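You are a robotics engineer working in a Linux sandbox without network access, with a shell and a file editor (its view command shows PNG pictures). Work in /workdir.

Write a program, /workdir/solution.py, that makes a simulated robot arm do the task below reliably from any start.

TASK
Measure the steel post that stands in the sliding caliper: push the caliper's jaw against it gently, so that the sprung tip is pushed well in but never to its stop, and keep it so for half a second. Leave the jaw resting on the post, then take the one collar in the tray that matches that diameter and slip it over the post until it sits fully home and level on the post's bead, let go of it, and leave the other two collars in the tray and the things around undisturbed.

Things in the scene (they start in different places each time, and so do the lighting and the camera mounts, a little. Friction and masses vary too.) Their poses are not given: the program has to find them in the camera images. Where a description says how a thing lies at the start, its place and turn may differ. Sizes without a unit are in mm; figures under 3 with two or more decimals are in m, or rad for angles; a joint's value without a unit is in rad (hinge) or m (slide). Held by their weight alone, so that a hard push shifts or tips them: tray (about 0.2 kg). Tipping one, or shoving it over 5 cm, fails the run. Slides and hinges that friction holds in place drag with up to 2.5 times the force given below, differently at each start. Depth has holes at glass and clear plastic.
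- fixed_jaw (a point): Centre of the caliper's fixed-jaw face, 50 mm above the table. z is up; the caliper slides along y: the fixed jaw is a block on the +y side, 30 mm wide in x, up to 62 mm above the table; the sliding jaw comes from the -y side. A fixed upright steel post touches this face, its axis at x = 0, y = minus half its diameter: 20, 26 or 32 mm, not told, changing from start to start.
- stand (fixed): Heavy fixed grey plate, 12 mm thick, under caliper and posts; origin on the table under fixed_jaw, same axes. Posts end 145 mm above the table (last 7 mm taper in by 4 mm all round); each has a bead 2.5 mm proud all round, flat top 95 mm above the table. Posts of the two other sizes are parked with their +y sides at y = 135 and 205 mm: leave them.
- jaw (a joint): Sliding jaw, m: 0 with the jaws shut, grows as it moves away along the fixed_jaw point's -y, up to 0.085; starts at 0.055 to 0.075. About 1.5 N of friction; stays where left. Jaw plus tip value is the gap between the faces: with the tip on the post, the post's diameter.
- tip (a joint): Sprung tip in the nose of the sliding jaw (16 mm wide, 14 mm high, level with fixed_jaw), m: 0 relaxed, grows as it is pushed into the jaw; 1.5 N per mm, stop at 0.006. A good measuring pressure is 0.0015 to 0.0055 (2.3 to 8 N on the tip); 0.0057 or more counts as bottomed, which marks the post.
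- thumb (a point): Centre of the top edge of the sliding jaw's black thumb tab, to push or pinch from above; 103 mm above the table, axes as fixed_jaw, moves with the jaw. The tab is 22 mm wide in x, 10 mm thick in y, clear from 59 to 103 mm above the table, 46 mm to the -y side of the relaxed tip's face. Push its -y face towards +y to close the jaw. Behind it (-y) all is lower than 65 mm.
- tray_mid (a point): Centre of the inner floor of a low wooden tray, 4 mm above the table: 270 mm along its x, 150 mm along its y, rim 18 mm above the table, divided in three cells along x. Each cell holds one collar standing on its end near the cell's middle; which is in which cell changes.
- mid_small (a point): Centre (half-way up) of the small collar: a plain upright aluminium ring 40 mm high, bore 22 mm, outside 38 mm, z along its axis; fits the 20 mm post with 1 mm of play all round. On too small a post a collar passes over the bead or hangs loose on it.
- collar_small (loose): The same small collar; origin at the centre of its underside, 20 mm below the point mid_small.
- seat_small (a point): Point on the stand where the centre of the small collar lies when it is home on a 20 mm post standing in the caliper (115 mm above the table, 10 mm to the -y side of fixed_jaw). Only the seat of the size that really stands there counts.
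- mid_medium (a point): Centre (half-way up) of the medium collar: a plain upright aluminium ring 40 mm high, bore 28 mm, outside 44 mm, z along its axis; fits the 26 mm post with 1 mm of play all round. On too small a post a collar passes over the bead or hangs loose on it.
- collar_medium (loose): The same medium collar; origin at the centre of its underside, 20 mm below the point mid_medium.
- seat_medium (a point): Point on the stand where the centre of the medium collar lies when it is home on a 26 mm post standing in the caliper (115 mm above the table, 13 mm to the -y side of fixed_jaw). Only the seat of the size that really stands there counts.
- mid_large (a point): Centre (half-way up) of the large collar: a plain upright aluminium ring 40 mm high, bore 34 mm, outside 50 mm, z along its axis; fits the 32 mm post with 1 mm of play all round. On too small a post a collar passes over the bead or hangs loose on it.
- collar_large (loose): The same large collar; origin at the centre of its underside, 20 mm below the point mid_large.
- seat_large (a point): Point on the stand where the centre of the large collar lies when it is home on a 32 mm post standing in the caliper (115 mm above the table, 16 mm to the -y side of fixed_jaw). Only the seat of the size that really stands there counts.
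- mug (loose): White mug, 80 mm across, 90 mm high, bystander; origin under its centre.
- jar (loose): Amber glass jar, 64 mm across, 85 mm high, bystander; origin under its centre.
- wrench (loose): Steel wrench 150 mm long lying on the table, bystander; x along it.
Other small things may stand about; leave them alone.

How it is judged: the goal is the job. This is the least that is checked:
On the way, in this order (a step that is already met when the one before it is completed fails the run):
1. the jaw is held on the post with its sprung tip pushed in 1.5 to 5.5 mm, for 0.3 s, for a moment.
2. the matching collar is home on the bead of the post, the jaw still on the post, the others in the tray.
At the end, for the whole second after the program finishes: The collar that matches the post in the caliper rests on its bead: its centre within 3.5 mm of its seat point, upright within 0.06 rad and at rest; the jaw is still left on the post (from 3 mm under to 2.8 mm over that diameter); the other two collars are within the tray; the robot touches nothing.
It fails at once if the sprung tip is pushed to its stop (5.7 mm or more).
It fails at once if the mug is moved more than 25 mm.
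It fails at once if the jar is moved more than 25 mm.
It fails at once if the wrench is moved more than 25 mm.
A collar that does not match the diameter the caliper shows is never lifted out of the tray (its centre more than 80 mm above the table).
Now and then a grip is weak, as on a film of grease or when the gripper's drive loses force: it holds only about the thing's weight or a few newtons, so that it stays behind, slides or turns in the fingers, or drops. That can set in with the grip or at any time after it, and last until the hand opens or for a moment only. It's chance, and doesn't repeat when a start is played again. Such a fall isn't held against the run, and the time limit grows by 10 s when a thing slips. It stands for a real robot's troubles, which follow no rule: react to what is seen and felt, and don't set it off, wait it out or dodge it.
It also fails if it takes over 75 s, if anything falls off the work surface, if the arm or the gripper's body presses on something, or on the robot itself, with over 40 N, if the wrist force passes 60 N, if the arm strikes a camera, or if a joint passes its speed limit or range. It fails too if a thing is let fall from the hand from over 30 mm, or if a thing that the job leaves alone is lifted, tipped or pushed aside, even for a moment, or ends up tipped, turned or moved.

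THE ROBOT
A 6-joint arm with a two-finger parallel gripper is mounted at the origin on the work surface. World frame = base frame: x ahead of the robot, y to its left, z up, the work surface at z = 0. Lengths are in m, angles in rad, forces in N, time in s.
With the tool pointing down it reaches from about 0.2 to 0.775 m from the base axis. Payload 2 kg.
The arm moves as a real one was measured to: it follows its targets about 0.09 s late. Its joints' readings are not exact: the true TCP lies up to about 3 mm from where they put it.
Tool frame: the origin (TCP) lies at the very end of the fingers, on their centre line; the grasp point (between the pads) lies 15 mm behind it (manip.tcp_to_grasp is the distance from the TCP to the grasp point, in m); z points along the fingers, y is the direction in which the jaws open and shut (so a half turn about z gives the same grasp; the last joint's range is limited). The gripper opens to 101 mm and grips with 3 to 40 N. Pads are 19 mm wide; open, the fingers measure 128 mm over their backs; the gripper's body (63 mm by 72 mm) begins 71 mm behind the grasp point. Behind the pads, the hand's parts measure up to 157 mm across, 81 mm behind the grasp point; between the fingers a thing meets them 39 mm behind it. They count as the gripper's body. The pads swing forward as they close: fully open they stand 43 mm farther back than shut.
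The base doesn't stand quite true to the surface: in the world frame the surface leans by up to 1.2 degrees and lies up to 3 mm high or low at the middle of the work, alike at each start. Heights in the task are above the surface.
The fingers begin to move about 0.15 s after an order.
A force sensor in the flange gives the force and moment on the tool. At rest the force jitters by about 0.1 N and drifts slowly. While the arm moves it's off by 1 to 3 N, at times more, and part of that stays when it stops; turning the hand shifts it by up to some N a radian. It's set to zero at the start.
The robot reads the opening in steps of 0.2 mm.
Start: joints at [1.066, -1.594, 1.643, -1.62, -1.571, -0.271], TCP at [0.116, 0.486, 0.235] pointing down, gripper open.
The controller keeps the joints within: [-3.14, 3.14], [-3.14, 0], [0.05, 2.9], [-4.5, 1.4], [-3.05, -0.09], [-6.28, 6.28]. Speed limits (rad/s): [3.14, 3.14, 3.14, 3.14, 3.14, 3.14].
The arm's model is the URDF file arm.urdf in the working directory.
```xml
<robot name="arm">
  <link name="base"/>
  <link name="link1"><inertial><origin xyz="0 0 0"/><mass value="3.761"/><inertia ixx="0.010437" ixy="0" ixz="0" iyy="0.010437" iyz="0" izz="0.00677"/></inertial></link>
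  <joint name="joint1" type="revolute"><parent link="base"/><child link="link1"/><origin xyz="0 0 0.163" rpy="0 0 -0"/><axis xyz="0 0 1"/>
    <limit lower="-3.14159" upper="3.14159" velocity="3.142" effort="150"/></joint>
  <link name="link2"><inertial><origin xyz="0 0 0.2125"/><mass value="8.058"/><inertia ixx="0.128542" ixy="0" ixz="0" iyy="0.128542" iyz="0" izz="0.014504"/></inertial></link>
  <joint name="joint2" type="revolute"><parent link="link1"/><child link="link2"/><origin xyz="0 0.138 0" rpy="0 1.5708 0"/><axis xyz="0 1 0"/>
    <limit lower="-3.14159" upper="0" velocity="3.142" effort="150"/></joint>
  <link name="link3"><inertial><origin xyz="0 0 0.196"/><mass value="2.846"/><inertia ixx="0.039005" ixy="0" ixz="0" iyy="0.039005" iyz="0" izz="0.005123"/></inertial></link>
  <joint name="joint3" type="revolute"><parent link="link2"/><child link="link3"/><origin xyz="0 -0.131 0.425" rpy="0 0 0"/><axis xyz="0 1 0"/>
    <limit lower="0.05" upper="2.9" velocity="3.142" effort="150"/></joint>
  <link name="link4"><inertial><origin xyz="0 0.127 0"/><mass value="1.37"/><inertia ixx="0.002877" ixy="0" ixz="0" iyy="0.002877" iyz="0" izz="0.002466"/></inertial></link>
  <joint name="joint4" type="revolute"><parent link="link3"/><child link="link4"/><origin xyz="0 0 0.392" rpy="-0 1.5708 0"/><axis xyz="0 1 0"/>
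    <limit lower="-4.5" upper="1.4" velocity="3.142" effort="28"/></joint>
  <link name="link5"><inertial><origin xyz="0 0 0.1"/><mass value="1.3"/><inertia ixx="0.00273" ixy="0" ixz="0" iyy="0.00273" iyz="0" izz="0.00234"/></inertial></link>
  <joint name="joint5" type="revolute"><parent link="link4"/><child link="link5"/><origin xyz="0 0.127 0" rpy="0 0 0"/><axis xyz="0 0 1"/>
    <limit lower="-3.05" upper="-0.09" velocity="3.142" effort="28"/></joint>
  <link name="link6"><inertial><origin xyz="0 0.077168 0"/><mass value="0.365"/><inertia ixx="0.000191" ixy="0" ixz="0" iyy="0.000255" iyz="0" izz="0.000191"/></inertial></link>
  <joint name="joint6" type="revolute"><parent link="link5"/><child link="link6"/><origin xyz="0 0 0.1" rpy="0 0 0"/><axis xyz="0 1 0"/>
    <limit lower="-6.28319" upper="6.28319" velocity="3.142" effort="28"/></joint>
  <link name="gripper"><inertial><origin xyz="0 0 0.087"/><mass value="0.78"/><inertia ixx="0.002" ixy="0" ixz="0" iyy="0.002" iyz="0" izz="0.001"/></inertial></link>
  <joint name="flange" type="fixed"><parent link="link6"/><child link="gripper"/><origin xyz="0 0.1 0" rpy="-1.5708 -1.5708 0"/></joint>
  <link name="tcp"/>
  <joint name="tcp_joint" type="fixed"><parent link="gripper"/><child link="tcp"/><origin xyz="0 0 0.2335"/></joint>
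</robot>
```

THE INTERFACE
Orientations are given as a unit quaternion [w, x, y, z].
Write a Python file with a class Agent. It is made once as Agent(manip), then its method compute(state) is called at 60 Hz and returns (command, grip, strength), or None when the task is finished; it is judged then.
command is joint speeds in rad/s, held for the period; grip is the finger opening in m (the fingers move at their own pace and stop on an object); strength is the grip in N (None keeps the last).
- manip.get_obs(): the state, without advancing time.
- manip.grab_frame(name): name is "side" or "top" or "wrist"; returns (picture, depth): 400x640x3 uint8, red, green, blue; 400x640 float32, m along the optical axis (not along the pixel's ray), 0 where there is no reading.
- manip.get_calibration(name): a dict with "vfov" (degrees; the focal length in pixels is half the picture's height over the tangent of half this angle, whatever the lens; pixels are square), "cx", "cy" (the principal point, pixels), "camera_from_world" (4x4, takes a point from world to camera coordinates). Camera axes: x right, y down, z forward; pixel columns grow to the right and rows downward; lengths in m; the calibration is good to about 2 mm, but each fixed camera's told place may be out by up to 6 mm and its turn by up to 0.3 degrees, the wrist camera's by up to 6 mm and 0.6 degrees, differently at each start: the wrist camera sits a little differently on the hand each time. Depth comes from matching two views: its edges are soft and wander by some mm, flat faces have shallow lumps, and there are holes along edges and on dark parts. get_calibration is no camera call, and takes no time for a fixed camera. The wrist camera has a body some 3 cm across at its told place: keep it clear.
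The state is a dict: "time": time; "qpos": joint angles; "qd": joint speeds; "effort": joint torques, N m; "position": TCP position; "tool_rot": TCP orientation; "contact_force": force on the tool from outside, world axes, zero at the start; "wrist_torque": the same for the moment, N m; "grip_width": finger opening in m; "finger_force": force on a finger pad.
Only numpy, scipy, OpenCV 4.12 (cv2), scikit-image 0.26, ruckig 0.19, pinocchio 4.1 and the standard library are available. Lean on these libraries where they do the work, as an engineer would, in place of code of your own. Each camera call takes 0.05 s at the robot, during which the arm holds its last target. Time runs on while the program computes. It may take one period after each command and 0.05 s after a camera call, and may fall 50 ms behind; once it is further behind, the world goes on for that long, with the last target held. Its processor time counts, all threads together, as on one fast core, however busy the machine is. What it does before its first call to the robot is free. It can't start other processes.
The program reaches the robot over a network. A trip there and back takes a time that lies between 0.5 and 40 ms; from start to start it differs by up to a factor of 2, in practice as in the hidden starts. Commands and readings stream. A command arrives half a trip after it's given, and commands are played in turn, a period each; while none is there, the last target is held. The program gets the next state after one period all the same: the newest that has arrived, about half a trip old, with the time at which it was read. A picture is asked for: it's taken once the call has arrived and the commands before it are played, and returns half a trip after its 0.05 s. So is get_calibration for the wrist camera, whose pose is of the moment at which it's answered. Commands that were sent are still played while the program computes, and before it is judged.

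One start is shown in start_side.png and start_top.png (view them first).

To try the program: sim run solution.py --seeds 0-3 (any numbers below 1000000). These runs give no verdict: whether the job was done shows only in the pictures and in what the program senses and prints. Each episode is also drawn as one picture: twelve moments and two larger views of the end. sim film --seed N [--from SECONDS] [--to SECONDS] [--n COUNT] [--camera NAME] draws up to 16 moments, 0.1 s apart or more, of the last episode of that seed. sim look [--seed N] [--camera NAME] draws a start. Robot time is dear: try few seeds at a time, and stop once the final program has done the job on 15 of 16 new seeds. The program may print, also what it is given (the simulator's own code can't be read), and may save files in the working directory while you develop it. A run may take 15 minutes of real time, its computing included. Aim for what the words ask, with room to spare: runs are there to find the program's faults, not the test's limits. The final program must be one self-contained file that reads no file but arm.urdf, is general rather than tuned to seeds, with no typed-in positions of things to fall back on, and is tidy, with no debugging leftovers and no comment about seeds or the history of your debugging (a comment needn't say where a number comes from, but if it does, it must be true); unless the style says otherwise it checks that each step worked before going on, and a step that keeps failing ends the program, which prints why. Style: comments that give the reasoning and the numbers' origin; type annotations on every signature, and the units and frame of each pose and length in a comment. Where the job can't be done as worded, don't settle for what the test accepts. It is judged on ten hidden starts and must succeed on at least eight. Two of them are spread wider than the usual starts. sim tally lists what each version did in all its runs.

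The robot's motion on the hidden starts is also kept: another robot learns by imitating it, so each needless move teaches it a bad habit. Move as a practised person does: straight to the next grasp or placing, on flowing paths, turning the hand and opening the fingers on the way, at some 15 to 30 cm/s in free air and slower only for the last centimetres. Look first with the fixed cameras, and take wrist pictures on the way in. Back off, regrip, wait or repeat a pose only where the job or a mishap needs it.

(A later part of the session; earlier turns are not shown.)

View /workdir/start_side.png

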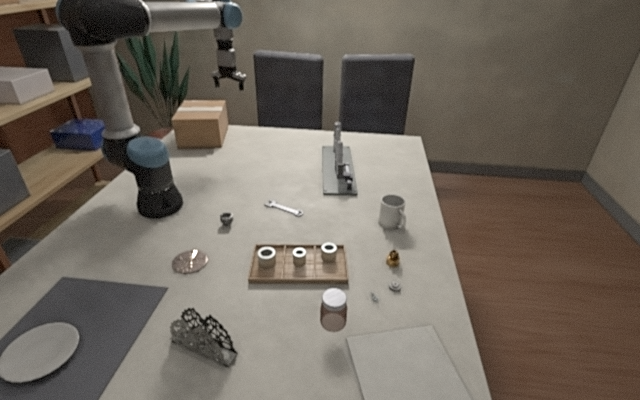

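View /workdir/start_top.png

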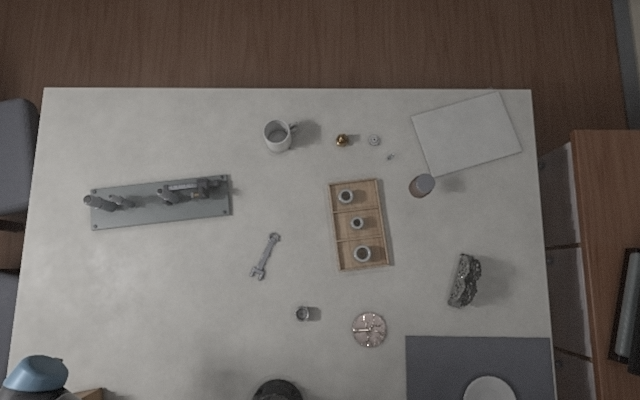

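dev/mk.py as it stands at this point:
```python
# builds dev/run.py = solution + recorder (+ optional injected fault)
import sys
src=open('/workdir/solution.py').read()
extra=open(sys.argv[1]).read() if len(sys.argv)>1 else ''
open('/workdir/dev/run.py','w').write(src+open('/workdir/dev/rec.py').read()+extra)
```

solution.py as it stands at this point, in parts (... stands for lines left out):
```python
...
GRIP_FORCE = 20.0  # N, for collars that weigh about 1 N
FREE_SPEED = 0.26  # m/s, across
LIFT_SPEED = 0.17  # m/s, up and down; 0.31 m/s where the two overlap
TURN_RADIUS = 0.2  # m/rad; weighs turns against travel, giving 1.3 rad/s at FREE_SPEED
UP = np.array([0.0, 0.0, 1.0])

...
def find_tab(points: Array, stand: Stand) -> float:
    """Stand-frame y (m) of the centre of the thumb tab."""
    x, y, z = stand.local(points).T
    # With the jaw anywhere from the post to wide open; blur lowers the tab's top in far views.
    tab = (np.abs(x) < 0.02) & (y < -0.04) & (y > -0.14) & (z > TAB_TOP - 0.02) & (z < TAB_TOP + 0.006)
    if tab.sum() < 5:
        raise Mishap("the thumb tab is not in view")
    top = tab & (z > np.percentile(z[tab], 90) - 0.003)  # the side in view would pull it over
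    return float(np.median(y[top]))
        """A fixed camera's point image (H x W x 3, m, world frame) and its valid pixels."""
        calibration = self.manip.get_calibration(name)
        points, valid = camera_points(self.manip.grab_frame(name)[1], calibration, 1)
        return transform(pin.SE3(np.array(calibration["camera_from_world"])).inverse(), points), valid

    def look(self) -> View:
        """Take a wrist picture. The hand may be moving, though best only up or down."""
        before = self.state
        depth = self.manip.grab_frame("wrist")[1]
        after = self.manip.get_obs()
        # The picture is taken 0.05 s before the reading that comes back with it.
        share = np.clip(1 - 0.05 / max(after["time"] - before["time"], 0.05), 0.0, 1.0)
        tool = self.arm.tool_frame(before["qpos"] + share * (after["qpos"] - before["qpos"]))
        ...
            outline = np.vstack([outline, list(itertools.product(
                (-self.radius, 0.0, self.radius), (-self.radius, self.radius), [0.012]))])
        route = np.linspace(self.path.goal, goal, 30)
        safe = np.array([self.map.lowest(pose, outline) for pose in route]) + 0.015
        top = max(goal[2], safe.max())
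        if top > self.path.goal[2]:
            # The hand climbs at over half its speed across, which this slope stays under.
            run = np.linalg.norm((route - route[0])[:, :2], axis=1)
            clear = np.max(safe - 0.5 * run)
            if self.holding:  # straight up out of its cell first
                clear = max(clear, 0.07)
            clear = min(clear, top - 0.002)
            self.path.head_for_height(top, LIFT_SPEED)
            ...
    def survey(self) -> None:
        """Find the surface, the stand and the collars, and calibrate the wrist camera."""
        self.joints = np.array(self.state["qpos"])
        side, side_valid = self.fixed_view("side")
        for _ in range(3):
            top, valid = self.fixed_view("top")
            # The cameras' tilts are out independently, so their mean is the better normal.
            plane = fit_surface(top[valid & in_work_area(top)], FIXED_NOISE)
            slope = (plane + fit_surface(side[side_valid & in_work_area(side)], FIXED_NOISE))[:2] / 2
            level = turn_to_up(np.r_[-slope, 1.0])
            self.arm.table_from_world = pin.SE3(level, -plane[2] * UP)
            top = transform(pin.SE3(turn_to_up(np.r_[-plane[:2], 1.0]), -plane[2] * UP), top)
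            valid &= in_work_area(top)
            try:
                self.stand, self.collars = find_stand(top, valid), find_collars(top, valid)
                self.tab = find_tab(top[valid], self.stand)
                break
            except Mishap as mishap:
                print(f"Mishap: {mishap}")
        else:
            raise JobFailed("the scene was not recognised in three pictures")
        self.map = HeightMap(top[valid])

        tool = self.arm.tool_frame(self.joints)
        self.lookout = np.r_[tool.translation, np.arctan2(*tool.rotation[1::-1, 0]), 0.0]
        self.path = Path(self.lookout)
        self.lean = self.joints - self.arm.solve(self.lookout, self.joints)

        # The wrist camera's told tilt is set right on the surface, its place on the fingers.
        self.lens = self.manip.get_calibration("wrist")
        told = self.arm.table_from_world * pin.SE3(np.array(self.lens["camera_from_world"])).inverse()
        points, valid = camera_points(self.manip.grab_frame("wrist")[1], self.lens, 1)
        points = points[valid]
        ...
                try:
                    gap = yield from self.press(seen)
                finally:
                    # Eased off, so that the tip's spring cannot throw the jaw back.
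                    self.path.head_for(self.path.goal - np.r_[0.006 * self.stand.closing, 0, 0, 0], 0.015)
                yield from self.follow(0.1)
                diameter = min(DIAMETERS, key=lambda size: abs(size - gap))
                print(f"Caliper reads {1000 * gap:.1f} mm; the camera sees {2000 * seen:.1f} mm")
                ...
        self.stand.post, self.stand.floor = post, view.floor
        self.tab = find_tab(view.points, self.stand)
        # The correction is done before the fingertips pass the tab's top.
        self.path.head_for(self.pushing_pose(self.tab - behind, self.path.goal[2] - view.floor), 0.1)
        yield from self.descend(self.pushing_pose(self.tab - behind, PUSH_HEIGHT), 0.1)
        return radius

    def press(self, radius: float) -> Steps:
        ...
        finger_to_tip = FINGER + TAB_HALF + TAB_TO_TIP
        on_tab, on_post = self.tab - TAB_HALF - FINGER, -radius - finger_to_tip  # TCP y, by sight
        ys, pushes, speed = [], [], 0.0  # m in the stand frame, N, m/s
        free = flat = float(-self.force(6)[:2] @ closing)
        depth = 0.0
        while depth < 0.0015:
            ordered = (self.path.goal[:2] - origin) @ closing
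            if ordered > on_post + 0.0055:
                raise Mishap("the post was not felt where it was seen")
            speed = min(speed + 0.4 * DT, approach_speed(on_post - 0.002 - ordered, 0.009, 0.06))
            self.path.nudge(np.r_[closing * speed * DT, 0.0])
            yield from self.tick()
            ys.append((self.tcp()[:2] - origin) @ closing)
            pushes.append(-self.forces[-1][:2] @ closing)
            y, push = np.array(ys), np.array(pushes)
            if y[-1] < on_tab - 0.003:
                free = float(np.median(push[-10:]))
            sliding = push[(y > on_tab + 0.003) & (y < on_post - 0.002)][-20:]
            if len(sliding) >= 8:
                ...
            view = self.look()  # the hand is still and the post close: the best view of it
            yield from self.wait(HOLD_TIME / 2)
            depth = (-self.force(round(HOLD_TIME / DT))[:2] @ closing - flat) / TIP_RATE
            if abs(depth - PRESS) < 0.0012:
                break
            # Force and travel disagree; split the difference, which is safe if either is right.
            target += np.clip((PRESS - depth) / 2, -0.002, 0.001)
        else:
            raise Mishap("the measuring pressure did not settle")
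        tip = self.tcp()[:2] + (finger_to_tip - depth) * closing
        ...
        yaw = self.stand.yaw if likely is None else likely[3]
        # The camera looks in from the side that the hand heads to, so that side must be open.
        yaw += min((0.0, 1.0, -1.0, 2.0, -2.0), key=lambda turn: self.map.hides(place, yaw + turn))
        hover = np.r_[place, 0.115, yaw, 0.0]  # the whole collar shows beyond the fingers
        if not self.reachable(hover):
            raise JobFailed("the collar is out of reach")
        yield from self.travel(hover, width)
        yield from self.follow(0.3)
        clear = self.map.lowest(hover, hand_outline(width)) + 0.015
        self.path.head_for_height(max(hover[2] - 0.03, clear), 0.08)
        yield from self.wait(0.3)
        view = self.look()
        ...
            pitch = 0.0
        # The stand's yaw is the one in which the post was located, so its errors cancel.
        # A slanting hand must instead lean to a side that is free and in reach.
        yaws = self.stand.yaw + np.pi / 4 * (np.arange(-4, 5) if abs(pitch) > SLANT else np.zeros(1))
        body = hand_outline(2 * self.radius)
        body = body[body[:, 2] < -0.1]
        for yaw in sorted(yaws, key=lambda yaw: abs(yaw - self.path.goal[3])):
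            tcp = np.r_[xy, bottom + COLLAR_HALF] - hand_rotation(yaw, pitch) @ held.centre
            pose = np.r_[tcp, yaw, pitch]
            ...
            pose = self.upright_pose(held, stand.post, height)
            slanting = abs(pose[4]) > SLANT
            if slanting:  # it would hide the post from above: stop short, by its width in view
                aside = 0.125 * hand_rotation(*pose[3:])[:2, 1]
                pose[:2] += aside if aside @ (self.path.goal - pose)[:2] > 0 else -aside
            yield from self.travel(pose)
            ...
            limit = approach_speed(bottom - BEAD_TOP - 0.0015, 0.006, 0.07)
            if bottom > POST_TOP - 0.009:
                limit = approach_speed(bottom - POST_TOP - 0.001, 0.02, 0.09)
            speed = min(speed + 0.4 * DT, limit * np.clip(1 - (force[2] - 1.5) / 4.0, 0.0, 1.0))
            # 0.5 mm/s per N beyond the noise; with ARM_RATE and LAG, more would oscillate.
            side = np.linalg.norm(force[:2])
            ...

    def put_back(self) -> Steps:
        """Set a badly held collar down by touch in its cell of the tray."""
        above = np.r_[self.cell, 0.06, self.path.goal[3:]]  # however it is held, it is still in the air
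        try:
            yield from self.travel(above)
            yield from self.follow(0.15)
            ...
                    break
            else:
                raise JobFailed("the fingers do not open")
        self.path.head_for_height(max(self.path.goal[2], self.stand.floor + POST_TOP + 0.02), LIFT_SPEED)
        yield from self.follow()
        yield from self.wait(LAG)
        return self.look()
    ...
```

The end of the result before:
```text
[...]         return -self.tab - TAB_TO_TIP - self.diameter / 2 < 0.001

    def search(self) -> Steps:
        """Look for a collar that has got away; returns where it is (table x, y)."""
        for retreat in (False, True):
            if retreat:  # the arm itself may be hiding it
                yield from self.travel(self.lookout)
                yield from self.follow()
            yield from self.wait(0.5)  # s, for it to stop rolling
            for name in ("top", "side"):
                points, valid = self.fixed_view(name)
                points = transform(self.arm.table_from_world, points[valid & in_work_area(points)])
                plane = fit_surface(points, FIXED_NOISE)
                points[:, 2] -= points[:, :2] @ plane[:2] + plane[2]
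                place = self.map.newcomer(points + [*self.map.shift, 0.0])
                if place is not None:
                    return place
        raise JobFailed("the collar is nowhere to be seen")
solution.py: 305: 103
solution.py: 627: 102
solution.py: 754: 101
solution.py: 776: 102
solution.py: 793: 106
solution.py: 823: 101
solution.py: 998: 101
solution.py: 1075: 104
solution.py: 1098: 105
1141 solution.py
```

```bash
cd /workdir; python3 - <<'E'
s=open('solution.py').read()
def rep(a,b):
    global s
    assert s.count(a)==1,a
    s=s.replace(a,b)
rep("""    # With the jaw anywhere from the post to wide open; blur lowers the tab's top in far views.
    tab = (np.abs(x) < 0.02) & (y < -0.04) & (y > -0.14) & (z > TAB_TOP - 0.02) & (z < TAB_TOP + 0.006)
""","""    # With the jaw anywhere from the post to wide open; blur lowers the tab's top in far views.
    tab = ((np.abs(x) < 0.02) & (y < -0.04) & (y > -0.14)
           & (z > TAB_TOP - 0.02) & (z < TAB_TOP + 0.006))
""")
rep("""        return transform(pin.SE3(np.array(calibration["camera_from_world"])).inverse(), points), valid
""","""        return transform(world_from_camera(calibration), points), valid
""")
rep("""self.arm.table_from_world * pin.SE3(np.array(self.lens["camera_from_world"])).inverse()""","self.arm.table_from_world * world_from_camera(self.lens)")
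rep("""def thin(""",'''def world_from_camera(calibration: dict) -> pin.SE3:
    """A camera's told pose in the world frame."""
    return pin.SE3(np.array(calibration["camera_from_world"])).inverse()


def thin(''')
rep("""        side, side_valid = self.fixed_view("side")
""","""        side, valid = self.fixed_view("side")
        side_plane = fit_surface(side[valid & in_work_area(side)], FIXED_NOISE)
""")
rep("""            # The cameras' tilts are out independently, so their mean is the better normal.
            plane = fit_surface(top[valid & in_work_area(top)], FIXED_NOISE)
            slope = (plane + fit_surface(side[side_valid & in_work_area(side)], FIXED_NOISE))[:2] / 2
            level = turn_to_up(np.r_[-slope, 1.0])
            self.arm.table_from_world = pin.SE3(level, -plane[2] * UP)
            top = transform(pin.SE3(turn_to_up(np.r_[-plane[:2], 1.0]), -plane[2] * UP), top)
            valid &= in_work_area(top)
""","""            valid &= in_work_area(top)
            plane = fit_surface(top[valid], FIXED_NOISE)
            top = transform(pin.SE3(turn_to_up(np.r_[-plane[:2], 1.0]), -plane[2] * UP), top)
""")
rep("""        self.map = HeightMap(top[valid])

""","""        self.map = HeightMap(top[valid])
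        # The cameras' tilts are out independently, so their mean is the better normal.
        level = turn_to_up(np.r_[-(plane + side_plane)[:2] / 2, 1.0])
        self.arm.table_from_world = pin.SE3(level, -plane[2] * UP)

""")
rep("""                    # Eased off, so that the tip's spring cannot throw the jaw back.
                    self.path.head_for(self.path.goal - np.r_[0.006 * self.stand.closing, 0, 0, 0], 0.015)
""","""                    # Eased off by the tip's whole travel, so its spring cannot throw the jaw back.
                    back = np.r_[-0.006 * self.stand.closing, 0.0, 0.0, 0.0]
                    self.path.head_for(self.path.goal + back, 0.015)
""")
rep("""        self.path.head_for(self.pushing_pose(self.tab - behind, self.path.goal[2] - view.floor), 0.1)
        yield from self.descend(self.pushing_pose(self.tab - behind, PUSH_HEIGHT), 0.1)
""","""        goal = self.pushing_pose(self.tab - behind, PUSH_HEIGHT)
        self.path.head_for(np.r_[goal[:2], self.path.goal[2], goal[3:]], 0.1)
        yield from self.descend(goal, 0.1)
""")
rep("""        yaws = self.stand.yaw + np.pi / 4 * (np.arange(-4, 5) if abs(pitch) > SLANT else np.zeros(1))
""","""        yaws = self.stand.yaw + np.pi / 4 * np.array(range(-4, 5) if abs(pitch) > SLANT else [0])
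""")
rep("        body = body[body[:, 2] < -0.1]\n","        body = body[body[:, 2] < -0.1]  # not the fingers, which are meant to be at the post\n")
rep("""        above = np.r_[self.cell, 0.06, self.path.goal[3:]]  # however it is held, it is still in the air
""","""        above = np.r_[self.cell, 0.06, self.path.goal[3:]]  # in the air, however it is held
""")
rep("""        self.path.head_for_height(max(self.path.goal[2], self.stand.floor + POST_TOP + 0.02), LIFT_SPEED)
""","""        over_post = self.stand.floor + POST_TOP + 0.02  # m
        self.path.head_for_height(max(self.path.goal[2], over_post), LIFT_SPEED)
""")
rep("# The picture is taken 0.05 s before","# The picture is taken about 0.05 s before")
rep("""        free = flat = float(-self.force(6)[:2] @ closing)
        depth = 0.0
        while depth < 0.0015:
""","""        free = float(-self.force(6)[:2] @ closing)  # N, what the sensor reads with no contact
        depth = 0.0  # m, of the tip
        while depth < 0.0015:  # over 2 N: clear of the noise, and short of PRESS despite the lag
""")
rep("""            if ordered > on_post + 0.0055:
""","""            if ordered > on_post + 0.0055:  # m; any farther could bottom the tip
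""")
rep("""            speed = min(speed + 0.4 * DT, approach_speed(on_post - 0.002""","""            speed = min(speed + CREEP_UP, approach_speed(on_post - 0.002""")
rep("speed = min(speed + 0.4 * DT, limit","speed = min(speed + CREEP_UP, limit")
rep("TURN_RADIUS =","CREEP_UP = 0.4 * DT  # m/s gained a period in moves guided by force\nTURN_RADIUS =")
rep("""            if y[-1] < on_tab - 0.003:
""","""            if y[-1] < on_tab - 0.003:  # each window keeps 2 to 3 mm off a contact as seen
""")
rep("""            if abs(depth - PRESS) < 0.0012:
                break
            # Force and travel disagree; split the difference, which is safe if either is right.
            target += np.clip((PRESS - depth) / 2, -0.002, 0.001)
""","""            # Judged half by force and half by sight, so that neither one's error decides alone.
            short = PRESS - (depth + (self.tcp()[:2] - origin) @ closing - on_post) / 2
            if abs(short) < 0.0013:
                break
            target += np.clip(short, -0.002, 0.001)  # m; wary towards the stop
""")
rep("for pose in route]) + 0.015\n","for pose in route]) + CLEARANCE\n")
rep("hand_outline(width)) + 0.015\n","hand_outline(width)) + CLEARANCE\n")
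rep("SLANT =","CLEARANCE = 0.015  # m kept above the mapped things in passing\nSLANT =")
rep("clear = max(clear, 0.07)","clear = max(clear, 0.07)  # m")
rep("hover = np.r_[place, 0.115, yaw, 0.0]  # the whole collar shows beyond the fingers","hover = np.r_[place, 0.115, yaw, 0.0]  # at this z (m) the collar shows beyond the fingers")
rep("aside = 0.125 * hand_rotation(*pose[3:])[:2, 1]","aside = 0.125 * hand_rotation(*pose[3:])[:2, 1]  # m, along the jaws")
open('solution.py','w').write(s)
E
awk 'length>100{print FILENAME": "FNR": "length}' solution.py; sed -n '1,/^# -* motion/p' solution.py
```

```bash
cd /workdir; cat > dev/f_misc.py <<'E'

_A2=Agent
class Agent(_A2):
    once=False
    def survey(s):
        super().survey();s.collars[[1,2]]=s.collars[[2,1]]
    def jaw_on_post(s,v):
        r=yield from super().jaw_on_post(v)
        if not s.once:s.once=True;print('INJECT jaw off; really',r);return False
        return r
E
python3 dev/mk.py dev/f_misc.py; sim run dev/run.py --seeds 8
```

```text
"""Measure the post with the caliper, then slip the matching collar over it.

The fixed cameras give the table, the stand and the collars to about a centimetre. The wrist
camera, calibrated against the fingers it sees, refines each target on the way in, and the
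force sensor ends each contact move.

Units are m, rad, N and s. Frames:
  world  the robot's base frame.
  table  the world frame levelled on the work surface (z = 0 on it). Everything is in this
         frame unless a comment names another.
  tool   origin at the TCP, z along the fingers, y across the jaws; the camera is on its +x side.
  stand  table axes turned so that +y closes the jaw, origin on the axis of the measured post.
A hand pose is [x, y, z, yaw, pitch]: the TCP in the table frame, the heading of tool x, and a
turn about tool y (0 points straight down; positive swings the fingertips along the heading).
"""
from __future__ import annotations

import itertools
from dataclasses import dataclass
from typing import Any, Generator

import cv2
import numpy as np
import pinocchio as pin
import ruckig
from scipy import ndimage
from scipy.optimize import least_squares
from scipy.spatial.transform import Rotation

Array = np.ndarray
Steps = Generator[None, None, Any]  # a piece of the job; it yields once per control period

DT = 1 / 60  # s, control period
LAG = 0.12  # s, the arm's 0.09 s of lag plus a typical network trip

# Sizes from the task description (m; heights are above the table).
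DIAMETERS = (0.020, 0.026, 0.032)
POST_TOP = 0.145
BEAD_TOP = 0.095
PARKED_SIDES = (0.135, 0.205)  # +y sides of the parked posts, from the fixed jaw's face
TAB_TOP = 0.103
TAB_TO_TIP = 0.046  # centre of the thumb tab to the relaxed tip's face
TAB_HALF = 0.005  # half the tab's thickness
TIP_RATE = 1500.0  # N/m
JAW_DRAG = (1.5, 3.75)  # N, nominal friction and 2.5 times that
COLLAR_HALF = 0.020  # half a collar's height
COLLAR_WALL = 0.008
COLLAR_EXTRA = 0.009  # a collar's outer radius less its post's radius
CELL = 0.090  # pitch of the tray's cells
PAD_HALF = 0.0095  # half a pad's width, along tool x
FINGER = 0.0135  # a finger's thickness along tool y: (128 - 101) / 2 mm
REACH = (0.2, 0.775)  # from the base axis

# Measured on this robot.
WRIST_NOISE = 0.002  # m, about three times the scatter of the wrist camera's points on the table
FIXED_NOISE = 0.005  # m, about twice that of the fixed cameras' points
ARM_RATE = 11000.0  # N/m; the TCP gave 0.7 mm under a push of 7.6 N

# Choices.
PRESS = 0.0035  # m, the middle of the good range of 1.5 to 5.5 mm
HOLD_TIME = 0.6  # s, the half second asked for and a little to spare
PUSH_HEIGHT = 0.087  # m; fingertips 16 mm down the tab and 22 mm above what is behind it
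TIPS_PAST_MID = 0.007  # m beyond the collar's centre: 27 mm of it between the pads
GRASP_AIR = 0.011  # m between each open pad and the collar
CARRY_GAP = 0.025  # m over the post: even a collar that has slid to the pads' end clears it
CLEARANCE = 0.015  # m kept above the mapped things in passing
SLANT = 0.1  # rad of pitch from which the hand counts as slanting
GRIP_FORCE = 20.0  # N, for collars that weigh about 1 N
FREE_SPEED = 0.26  # m/s, across
LIFT_SPEED = 0.17  # m/s, up and down; 0.31 m/s where the two overlap
CREEP_UP = 0.4 * DT  # m/s gained a period in moves guided by force
TURN_RADIUS = 0.2  # m/rad; weighs turns against travel, giving 1.3 rad/s at FREE_SPEED
UP = np.array([0.0, 0.0, 1.0])


class JobFailed(Exception):
    """The job cannot go on; the message says why."""


class Mishap(Exception):
    """A step went wrong in a way that another try can mend."""


# ---------------------------------------------------------------------------- geometry

def hand_rotation(yaw: float, pitch: float) -> Array:
    """Table-from-tool rotation matrix of a hand pose."""
    return pin.rpy.rpyToMatrix(np.pi, -pitch, yaw)


def transform(frame: pin.SE3, points: Array) -> Array:
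    """Apply a rigid transform to points (N x 3, m)."""
    return points @ frame.rotation.T + frame.translation


def turn_to_up(normal: Array) -> Array:
    """The smallest rotation that takes a direction to +z."""
    return Rotation.align_vectors(UP, normal)[0].as_matrix()


def wrap(angle: float) -> float:
    """The same angle within -pi..pi."""
    return (angle + np.pi) % (2 * np.pi) - np.pi


def pad_setback(width: float) -> float:
    """How far (m) the fingertips stand behind the TCP at an opening (m).

    The pads swing on an arc; this one passes through the given 43 mm at 101 mm of opening.
    """
    link, shut = 0.055, 0.0032  # m: the arc's radius, and its sideways offset when shut
    return float(np.sqrt(link**2 - shut**2) - np.sqrt(link**2 - (shut + width / 2) ** 2))


def hand_outline(width: float) -> Array:
    """Points (tool frame, m) on the underside of the hand at an opening (m)."""
    tips, half = -pad_setback(width), width / 2
    slabs = [  # x range, |y| range, z
        ((-PAD_HALF, PAD_HALF), (half, half + FINGER), tips),
        ((-0.012, 0.012), (0.0, half + 0.032), tips - 0.040),  # finger links
        ((-0.036, 0.036), (0.0, 0.079), -0.090),  # body
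        ((0.070, 0.120), (0.0, 0.035), -0.155),  # camera
    ] + [((-0.05, 0.05), (0.0, 0.05), z) for z in np.arange(-0.13, -0.34, -0.04)]  # up to the wrist
    return np.array([(x, side * y, z) for xs, ys, z in slabs for x in np.linspace(*xs, 4)
                     for y in np.linspace(*ys, 5) for side in (-1, 1)])


# -------------------------------------------------------------------------- perception

@dataclass
class Collar:
    """Pose of a collar in the frame of the points it was fitted to."""
    centre: Array  # m
    axis: Array  # unit vector; either way along it, since both ends are alike

    @property
    def standing(self) -> bool:
        """Whether its axis is near the frame's z."""
        return bool(abs(self.axis[2]) > 0.9)


@dataclass
class Stand:
    """The caliper, located by the post that stands in it."""
    post: Array  # m, table x and y of the post's axis
    yaw: float  # rad, heading of the stand's x axis
    floor: float = 0.0  # m, the z at which the arm's own readings put the surface here

    @property
    def closing(self) -> Array:
        """Unit vector (table x, y) along which the jaw closes."""
        return np.array([-np.sin(self.yaw), np.cos(self.yaw)])

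    def local(self, points: Array) -> Array:
        """Table-frame points (N x 3, m) in the stand frame."""
        return (points - [*self.post, 0.0]) @ pin.rpy.rpyToMatrix(0.0, 0.0, self.yaw)


@dataclass
class View:
    """One wrist picture."""
    in_tool: Array  # N x 3, m, tool frame
    points: Array  # the same points in the table frame, z being height above the seen surface
    floor: float  # m, the z at which the arm's own readings put that surface


def camera_points(depth: Array, calibration: dict, step: int) -> tuple[Array, Array]:
    """Every step-th pixel as a point (H x W x 3, m, camera frame), and which are valid."""
    depth = cv2.medianBlur(depth, 3)
    # Soft edges leave points floating between near and far surfaces: drop steps over 4 cm.
    jump = cv2.morphologyEx(depth, cv2.MORPH_GRADIENT, np.ones((3, 3), np.uint8))
    focal = depth.shape[0] / 2 / np.tan(np.radians(calibration["vfov"]) / 2)
    row, col = np.ogrid[:depth.shape[0]:step, :depth.shape[1]:step]
    z = depth[::step, ::step]
    points = np.dstack([(col - calibration["cx"]) / focal * z,
                        (row - calibration["cy"]) / focal * z, z])
    return points, (z > 0) & (jump[::step, ::step] < 0.04)


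def world_from_camera(calibration: dict) -> pin.SE3:
    """A camera's told pose in the world frame."""
    return pin.SE3(np.array(calibration["camera_from_world"])).inverse()


def thin(points: Array, count: int) -> Array:
    """About `count` of the points, evenly picked."""
    return points[::max(1, len(points) // count)]


def in_work_area(points: Array) -> Array:
    """Mask of the points (... x 3, m) over the work area, which the stand may stick out of."""
    radius = np.hypot(points[..., 0], points[..., 1])
    return (radius > REACH[0]) & (radius < REACH[1] + 0.25)


def fit_surface(points: Array, band: float) -> Array:
    """The work surface as z = a x + b y + c in the points' frame: [a, b, c].

    `band` (m) is how far the camera's noise takes a point off it.
    """
    points = thin(points[np.abs(points[:, 2]) < 0.03], 4000)
    if len(points) < 500:
        raise JobFailed("the work surface is not in view")
    design, z = np.c_[points[:, :2], np.ones(len(points))], points[:, 2]
    above = z
    for round_ in range(9):
        # The plate and the tray can fill much of a picture, but they lie on top: sink to the
        # lowest third first, and only then centre on the noise.
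        keep = above < np.percentile(above, 33) if round_ < 6 else np.abs(above) < band
        plane = np.linalg.lstsq(design[keep], z[keep], rcond=None)[0]
        above = z - design @ plane
    return plane


def blobs(points: Array, mask: Array, least: int) -> list[Array]:
    """The points of each connected patch of an image mask that has at least `least` pixels."""
    labels, _ = ndimage.label(mask, np.ones((3, 3)))
    patches = [points[box][labels[box] == i]
               for i, box in enumerate(ndimage.find_objects(labels), 1)]
    return [patch for patch in patches if len(patch) >= least]


def find_stand(points: Array, valid: Array) -> Stand:
    """Find the row of three posts in the top camera's point image (table frame)."""
    tops = []
    for patch in blobs(points, valid & (points[..., 2] > POST_TOP - 0.02), 5):
        height = np.percentile(patch[:, 2], 90)
        if abs(height - POST_TOP) < 0.015:
            tops.append(patch[patch[:, 2] > height - 0.008, :2].mean(0))
    best, best_error = None, 0.025  # m; the unknown radii alone shift the axes by up to 6 mm
    for post, near, far in itertools.permutations(tops, 3):
        along = (far - post) / np.linalg.norm(far - post)
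        error = sum(np.linalg.norm(post + side * along - seen)
                    for side, seen in zip(PARKED_SIDES, (near, far)))
        if error < best_error:
            best, best_error = Stand(post, np.arctan2(-along[0], along[1])), error
    if best is None:
        raise Mishap("the top camera does not show the stand's three posts")
    return best


def find_collars(points: Array, valid: Array) -> Array:
    """Centres (3 x 2, m) of the small, medium and large collar in the top camera's image."""
    rings = []
    for patch in blobs(points, valid & (points[..., 2] > 0.027), 30):  # above the tray's rim
        centre = patch[:, :2].mean(0)
        spokes = np.linalg.norm(patch[:, :2] - centre, axis=1)
        radius = spokes.mean()
        if 0.032 < np.percentile(patch[:, 2], 90) < 0.054 and 0.011 < radius < 0.025:
            rings.append((radius, centre, np.mean(spokes < radius / 2)))  # the last: 1/9 if solid
    mid_wall = np.array(DIAMETERS) / 2 + COLLAR_EXTRA - COLLAR_WALL / 2
    best, best_error = None, 0.13  # m; a collar may stand a few cm off its cell's middle
    for row in itertools.combinations(sorted(rings, key=lambda ring: ring[0]), 3):
        radii, centres, filled = (np.array(column) for column in zip(*row))
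        gaps = sorted(np.linalg.norm(a - b) for a, b in itertools.combinations(centres, 2))
        error = np.abs(np.array(gaps) - [CELL, CELL, 2 * CELL]).sum()
        error += 5 * np.abs(radii - mid_wall).sum() + 0.2 * filled.sum()
        if error < best_error:
            best, best_error = centres, error
    if best is None:
        raise Mishap("the top camera does not show the three collars")
    return best


def finger_offset(points: Array, width: float) -> Array:
    """Shift (tool frame, m) that puts the open fingers, as seen, where they really are."""
    tips = -pad_setback(width)
    seen = []
    for side in (-1, 1):
        y = side * points[:, 1] - width / 2
        finger = points[(np.abs(points[:, 0]) < 0.025) & (y > -0.012) & (y < FINGER + 0.012)
                        & (np.abs(points[:, 2] - tips) < 0.018)]
        if len(finger) < 100:
            raise JobFailed("the wrist camera does not show the fingers")
        # The finger's flank faces the camera and has most of the points.
        flank = finger[np.abs(finger[:, 0] - np.percentile(finger[:, 0], 75)) < 0.0015]
        end = np.percentile(flank[:, 2], 99)
        edges = np.percentile(flank[flank[:, 2] > end - 0.012, 1], [3, 97])
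        seen.append([np.median(flank[:, 0]), edges.mean(), end])
    # Soft edges were measured to take about 2 mm off the flank's far end.
    return np.array([PAD_HALF, 0.0, tips - 0.002]) - np.mean(seen, axis=0)


def fit_post(view: View, near: Array, bare: bool) -> tuple[Array, float]:
    """Axis (table x, y) and radius (m) of the post within 2 cm of `near`, bare or collared."""
    z = view.points[:, 2]
    # The plain shaft: between the jaws and the bead, and between the tab's top and the taper.
    shaft = view.points[((z > 0.066) & (z < 0.076)) | (bare & (z > 0.105) & (z < 0.136)), :2]
    shaft = thin(shaft[np.linalg.norm(shaft - near, axis=1) < 0.036], 600)
    if len(shaft) < 40:
        raise Mishap("the wrist camera does not show the post")

    def misfit(circle: Array) -> Array:
        return np.linalg.norm(shaft - circle[:2], axis=1) - circle[2]

    # Only the near side shows, so a coarse search keeps the fit from landing in front of it.
    steps = np.arange(-0.021, 0.022, 0.003)
    starts = near + np.array(list(itertools.product(steps, steps)))
    starts = np.array([(*start, size / 2) for start in starts for size in DIAMETERS])
    spread = np.linalg.norm(thin(shaft, 100) - starts[:, None, :2], axis=2) - starts[:, 2:]
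    fit = least_squares(misfit, starts[np.minimum(np.abs(spread), 0.004).sum(1).argmin()],
                        loss="cauchy", f_scale=0.0006, x_scale=0.001, max_nfev=20)
    if np.mean(np.abs(fit.fun) < 0.0015) < 0.6:
        raise Mishap("what the wrist camera shows is not the post")
    return fit.x[:2], float(fit.x[2])


def find_tab(points: Array, stand: Stand) -> float:
    """Stand-frame y (m) of the centre of the thumb tab."""
    x, y, z = stand.local(points).T
    # With the jaw anywhere from the post to wide open; blur lowers the tab's top in far views.
    tab = ((np.abs(x) < 0.02) & (y < -0.04) & (y > -0.14)
           & (z > TAB_TOP - 0.02) & (z < TAB_TOP + 0.006))
    if tab.sum() < 5:
        raise Mishap("the thumb tab is not in view")
    top = tab & (z > np.percentile(z[tab], 90) - 0.003)  # the side in view would pull it over
    return float(np.median(y[top]))


def find_fixed_jaw(view: View, stand: Stand, radius: float) -> float:
    """Stand-frame y (m) of the fixed jaw's face, where it shows beside a post of this radius."""
    x, y, z = stand.local(view.points).T
    face = y[(x > 0.005) & (x < 0.015) & (z > 0.02) & (z < 0.058) & (y > 0.004) & (y < 0.024)
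             & (np.hypot(x, y) > radius + 0.002)]
    if len(face) < 15:
        raise Mishap("the fixed jaw's face is not in view")
    return float(np.median(face))


def collar_misfit(points: Array, centres: Array, axes: Array, radius: float) -> Array:
    """Signed distances (K x N, m) from N points to collars of an outer radius in K poses."""
    along = axes @ points.T - np.sum(centres * axes, axis=1)[:, None]
    squared = (np.sum(points**2, axis=1) - 2 * centres @ points.T
               + np.sum(centres**2, axis=1)[:, None])
    across = np.sqrt(np.maximum(squared - along**2, 0.0))
    wall = np.abs(across - radius + COLLAR_WALL / 2) - COLLAR_WALL / 2
    end = np.abs(along) - COLLAR_HALF
    return np.maximum(wall, end)


def fit_collar(points: Array, centres: Array, axes: Array, radius: float) -> Collar | None:
    """Fit a collar of this outer radius (m), from the best pairing of trial centres and axes.

    Returns None if the points show something else, such as a collar of another size.
    """
    if len(points) < 100:
        return None
    centres, axes = np.repeat(centres, len(axes), axis=0), np.tile(axes, (len(centres), 1))
    cost = np.minimum(np.abs(collar_misfit(thin(points, 120), centres, axes, radius)), 0.004)
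    best = cost.sum(1).argmin()
    points, basis = thin(points, 600), turn_to_up(axes[best])

    def axis_of(fit: Array) -> Array:
        axis = np.array([fit[3], fit[4], COLLAR_HALF]) @ basis  # leans in m, like the rest
        return axis / np.linalg.norm(axis)

    def misfit(fit: Array) -> Array:
        return collar_misfit(points, fit[None, :3], axis_of(fit)[None], radius)[0]

    fit = least_squares(misfit, [*centres[best], 0.0, 0.0],
                        loss="cauchy", f_scale=0.0007, x_scale=0.001, max_nfev=15)
    close = fit.fun[fit.fun < 0.005]  # farther points belong to its neighbours
    # Measured shares within 1.5 mm: about 0.98 with the right size, 0.77 with the next one.
    if len(close) < len(points) / 2 or np.mean(np.abs(close) < 0.0015) < 0.86:
        return None
    return Collar(fit.x[:3], axis_of(fit.x))


def fit_loose_collar(view: View, near: Array, radius: float) -> Collar | None:
    """The collar standing or lying within 2 cm of `near` (table x, y), in the table frame."""
    z = view.points[:, 2]
    points = view.points[(z > 0.021) & (z < 0.068)]  # above the tray's rim
    points = points[np.linalg.norm(points[:, :2] - near, axis=1) < radius + 0.022]
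    steps = np.arange(-0.02, 0.021, 0.004)
    turns = np.arange(0.0, np.pi, np.pi / 10)
    lying = np.c_[np.cos(turns), np.sin(turns), np.zeros_like(turns)]
    for axes, mid in ((UP[None], COLLAR_HALF), (lying, radius)):
        # It rests on the table, the tray's floor or the stand's plate.
        centres = np.array(list(itertools.product(steps, steps, (0.0, 0.004, 0.012))))
        collar = fit_collar(points, centres + [*near, mid], axes, radius)
        if collar is not None:
            return collar
    return None


def fit_held_collar(view: View, radius: float) -> Collar | None:
    """The collar between the pads, in the tool frame, however it has slid or turned there."""
    x, y, z = view.in_tool.T
    points = view.in_tool[(np.abs(y) < radius - 0.004) & (np.hypot(x, z + 0.005) < 0.045)
                          & (view.points[:, 2] > POST_TOP + 0.004)]
    centres = np.array(list(itertools.product(
        np.arange(-0.012, 0.013, 0.004), [0.0], np.arange(-0.024, 0.017, 0.004))))
    tilts = np.arange(-np.pi / 2, np.pi / 2, np.pi / 16)
    axes = np.c_[np.sin(tilts), np.zeros_like(tilts), np.cos(tilts)]
    return fit_collar(points, centres, axes, radius)


class HeightMap:
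    """Heights (m) of the things on the table, grown by 8 mm all round for the camera's error."""

    STEP = 0.004  # m a cell
    SIZE = 520  # cells each way, centred on the base

    def __init__(self, points: Array) -> None:
        self.shift = np.zeros(2)  # m, from where the top camera puts a thing to where the arm does
        self.grid = np.zeros((self.SIZE, self.SIZE), np.float32)
        # Anything above 0.2 m in the work area is the arm itself.
        points = points[in_work_area(points) & (points[:, 2] > 0.008) & (points[:, 2] < 0.2)]
        np.maximum.at(self.grid, self.cells(points), points[:, 2].astype(np.float32))
        self.grid = cv2.dilate(self.grid, cv2.getStructuringElement(cv2.MORPH_ELLIPSE, (5, 5)))

    def cells(self, points: Array) -> tuple[Array, Array]:
        """Grid indices under points (... x 2 or 3, m)."""
        index = np.rint((points[..., :2] - self.shift) / self.STEP).astype(int) + self.SIZE // 2
        index = np.clip(index, 0, self.SIZE - 1)
        return index[..., 0], index[..., 1]

    def paint(self, centre: Array, radius: float, height: float) -> None:
        """Set a disc (table x, y and radius, m) to a height (m)."""
        row, col = self.cells(centre)
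        cv2.circle(self.grid, (int(col), int(row)), round(radius / self.STEP), height, -1)

    def add_caliper(self, stand: Stand, tab: float) -> None:
        """Redraw the caliper with its tab at stand-frame y = `tab` (m)."""
        axes = np.array([[np.cos(stand.yaw), np.sin(stand.yaw)], stand.closing])
        # The slider's whole track, from the jaws over to the rail, is lower than 65 mm.
        for spot in itertools.product((0.0, 0.035), np.arange(-0.14, 0.0, 0.01)):
            self.paint(stand.post + spot @ axes, 0.02, 0.065)
        self.paint(stand.post + tab * stand.closing, 0.018, TAB_TOP)
        self.paint(stand.post, DIAMETERS[-1] / 2 + 0.008, POST_TOP)

    def lowest(self, pose: Array, outline: Array) -> float:
        """TCP height (m) at which an outline (tool frame) lowered in this pose first touches."""
        points = outline @ hand_rotation(*pose[3:]).T + [*pose[:2], 0.0]
        return float(np.max(self.grid[self.cells(points)] - points[:, 2]))

    def hides(self, place: Array, heading: float) -> bool:
        """Whether something tall stands just beside a place (table x, y) in this heading."""
        way = np.outer(np.linspace(0.025, 0.065, 6), [np.cos(heading), np.sin(heading)])
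        return bool(self.grid[self.cells(place + way)].max() > 0.08)

    def newcomer(self, points: Array) -> Array | None:
        """Middle (table x, y) of the largest collar-sized thing that is not on the map."""
        z = points[:, 2]
        points = points[in_work_area(points) & (z < 0.068)
                        & (z > np.maximum(self.grid[self.cells(points)] + 0.012, 0.025))]
        new = np.zeros(self.grid.shape, np.uint8)
        new[self.cells(points)] = 1
        new = cv2.morphologyEx(new, cv2.MORPH_CLOSE, np.ones((3, 3), np.uint8))
        _, _, stats, middles = cv2.connectedComponentsWithStats(new)
        area = stats[:, cv2.CC_STAT_AREA] * self.STEP**2
        area[area > 0.003] = 0.0  # m2; the largest collar covers 0.002, the smallest 0.0008
        if area.max() < 0.0005:
            return None
        return (middles[area.argmax()][::-1] - self.SIZE // 2) * self.STEP + self.shift


# ------------------------------------------------------------------------------ motion
```

```text
seed 8: ran (27.38 s, 0.15 s of it while the program computed)
  peaks (forces smoothed over 0.04 s; joint_speed as a share of its limit): {'wrist_N': 15.56, 'joint_speed': 0.21}
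  printed:
    Tip held 2.9 mm in, against 2.5 N of jaw friction
    Caliper reads 32.2 mm; the camera sees 30.9 mm
    Mishap: the top camera had mixed up two collars
    INJECT jaw off; really True
    Mishap: the jaw has come off the post
    Tip held 3.7 mm in, against 2.5 N of jaw friction
    Caliper reads 32.1 mm; the camera sees 36.6 mm
    Mishap: the caliper and the camera disagree
    Tip held 3.7 mm in, against 2.5 N of jaw friction
    Caliper reads 32.6 mm; the camera sees 31.8 mm
    Done: the collar is home on the 32 mm post
    key 482_180 t 25.93
seed 8 drawn, picture: /workdir/pics/film_35_8.png
1 run
```

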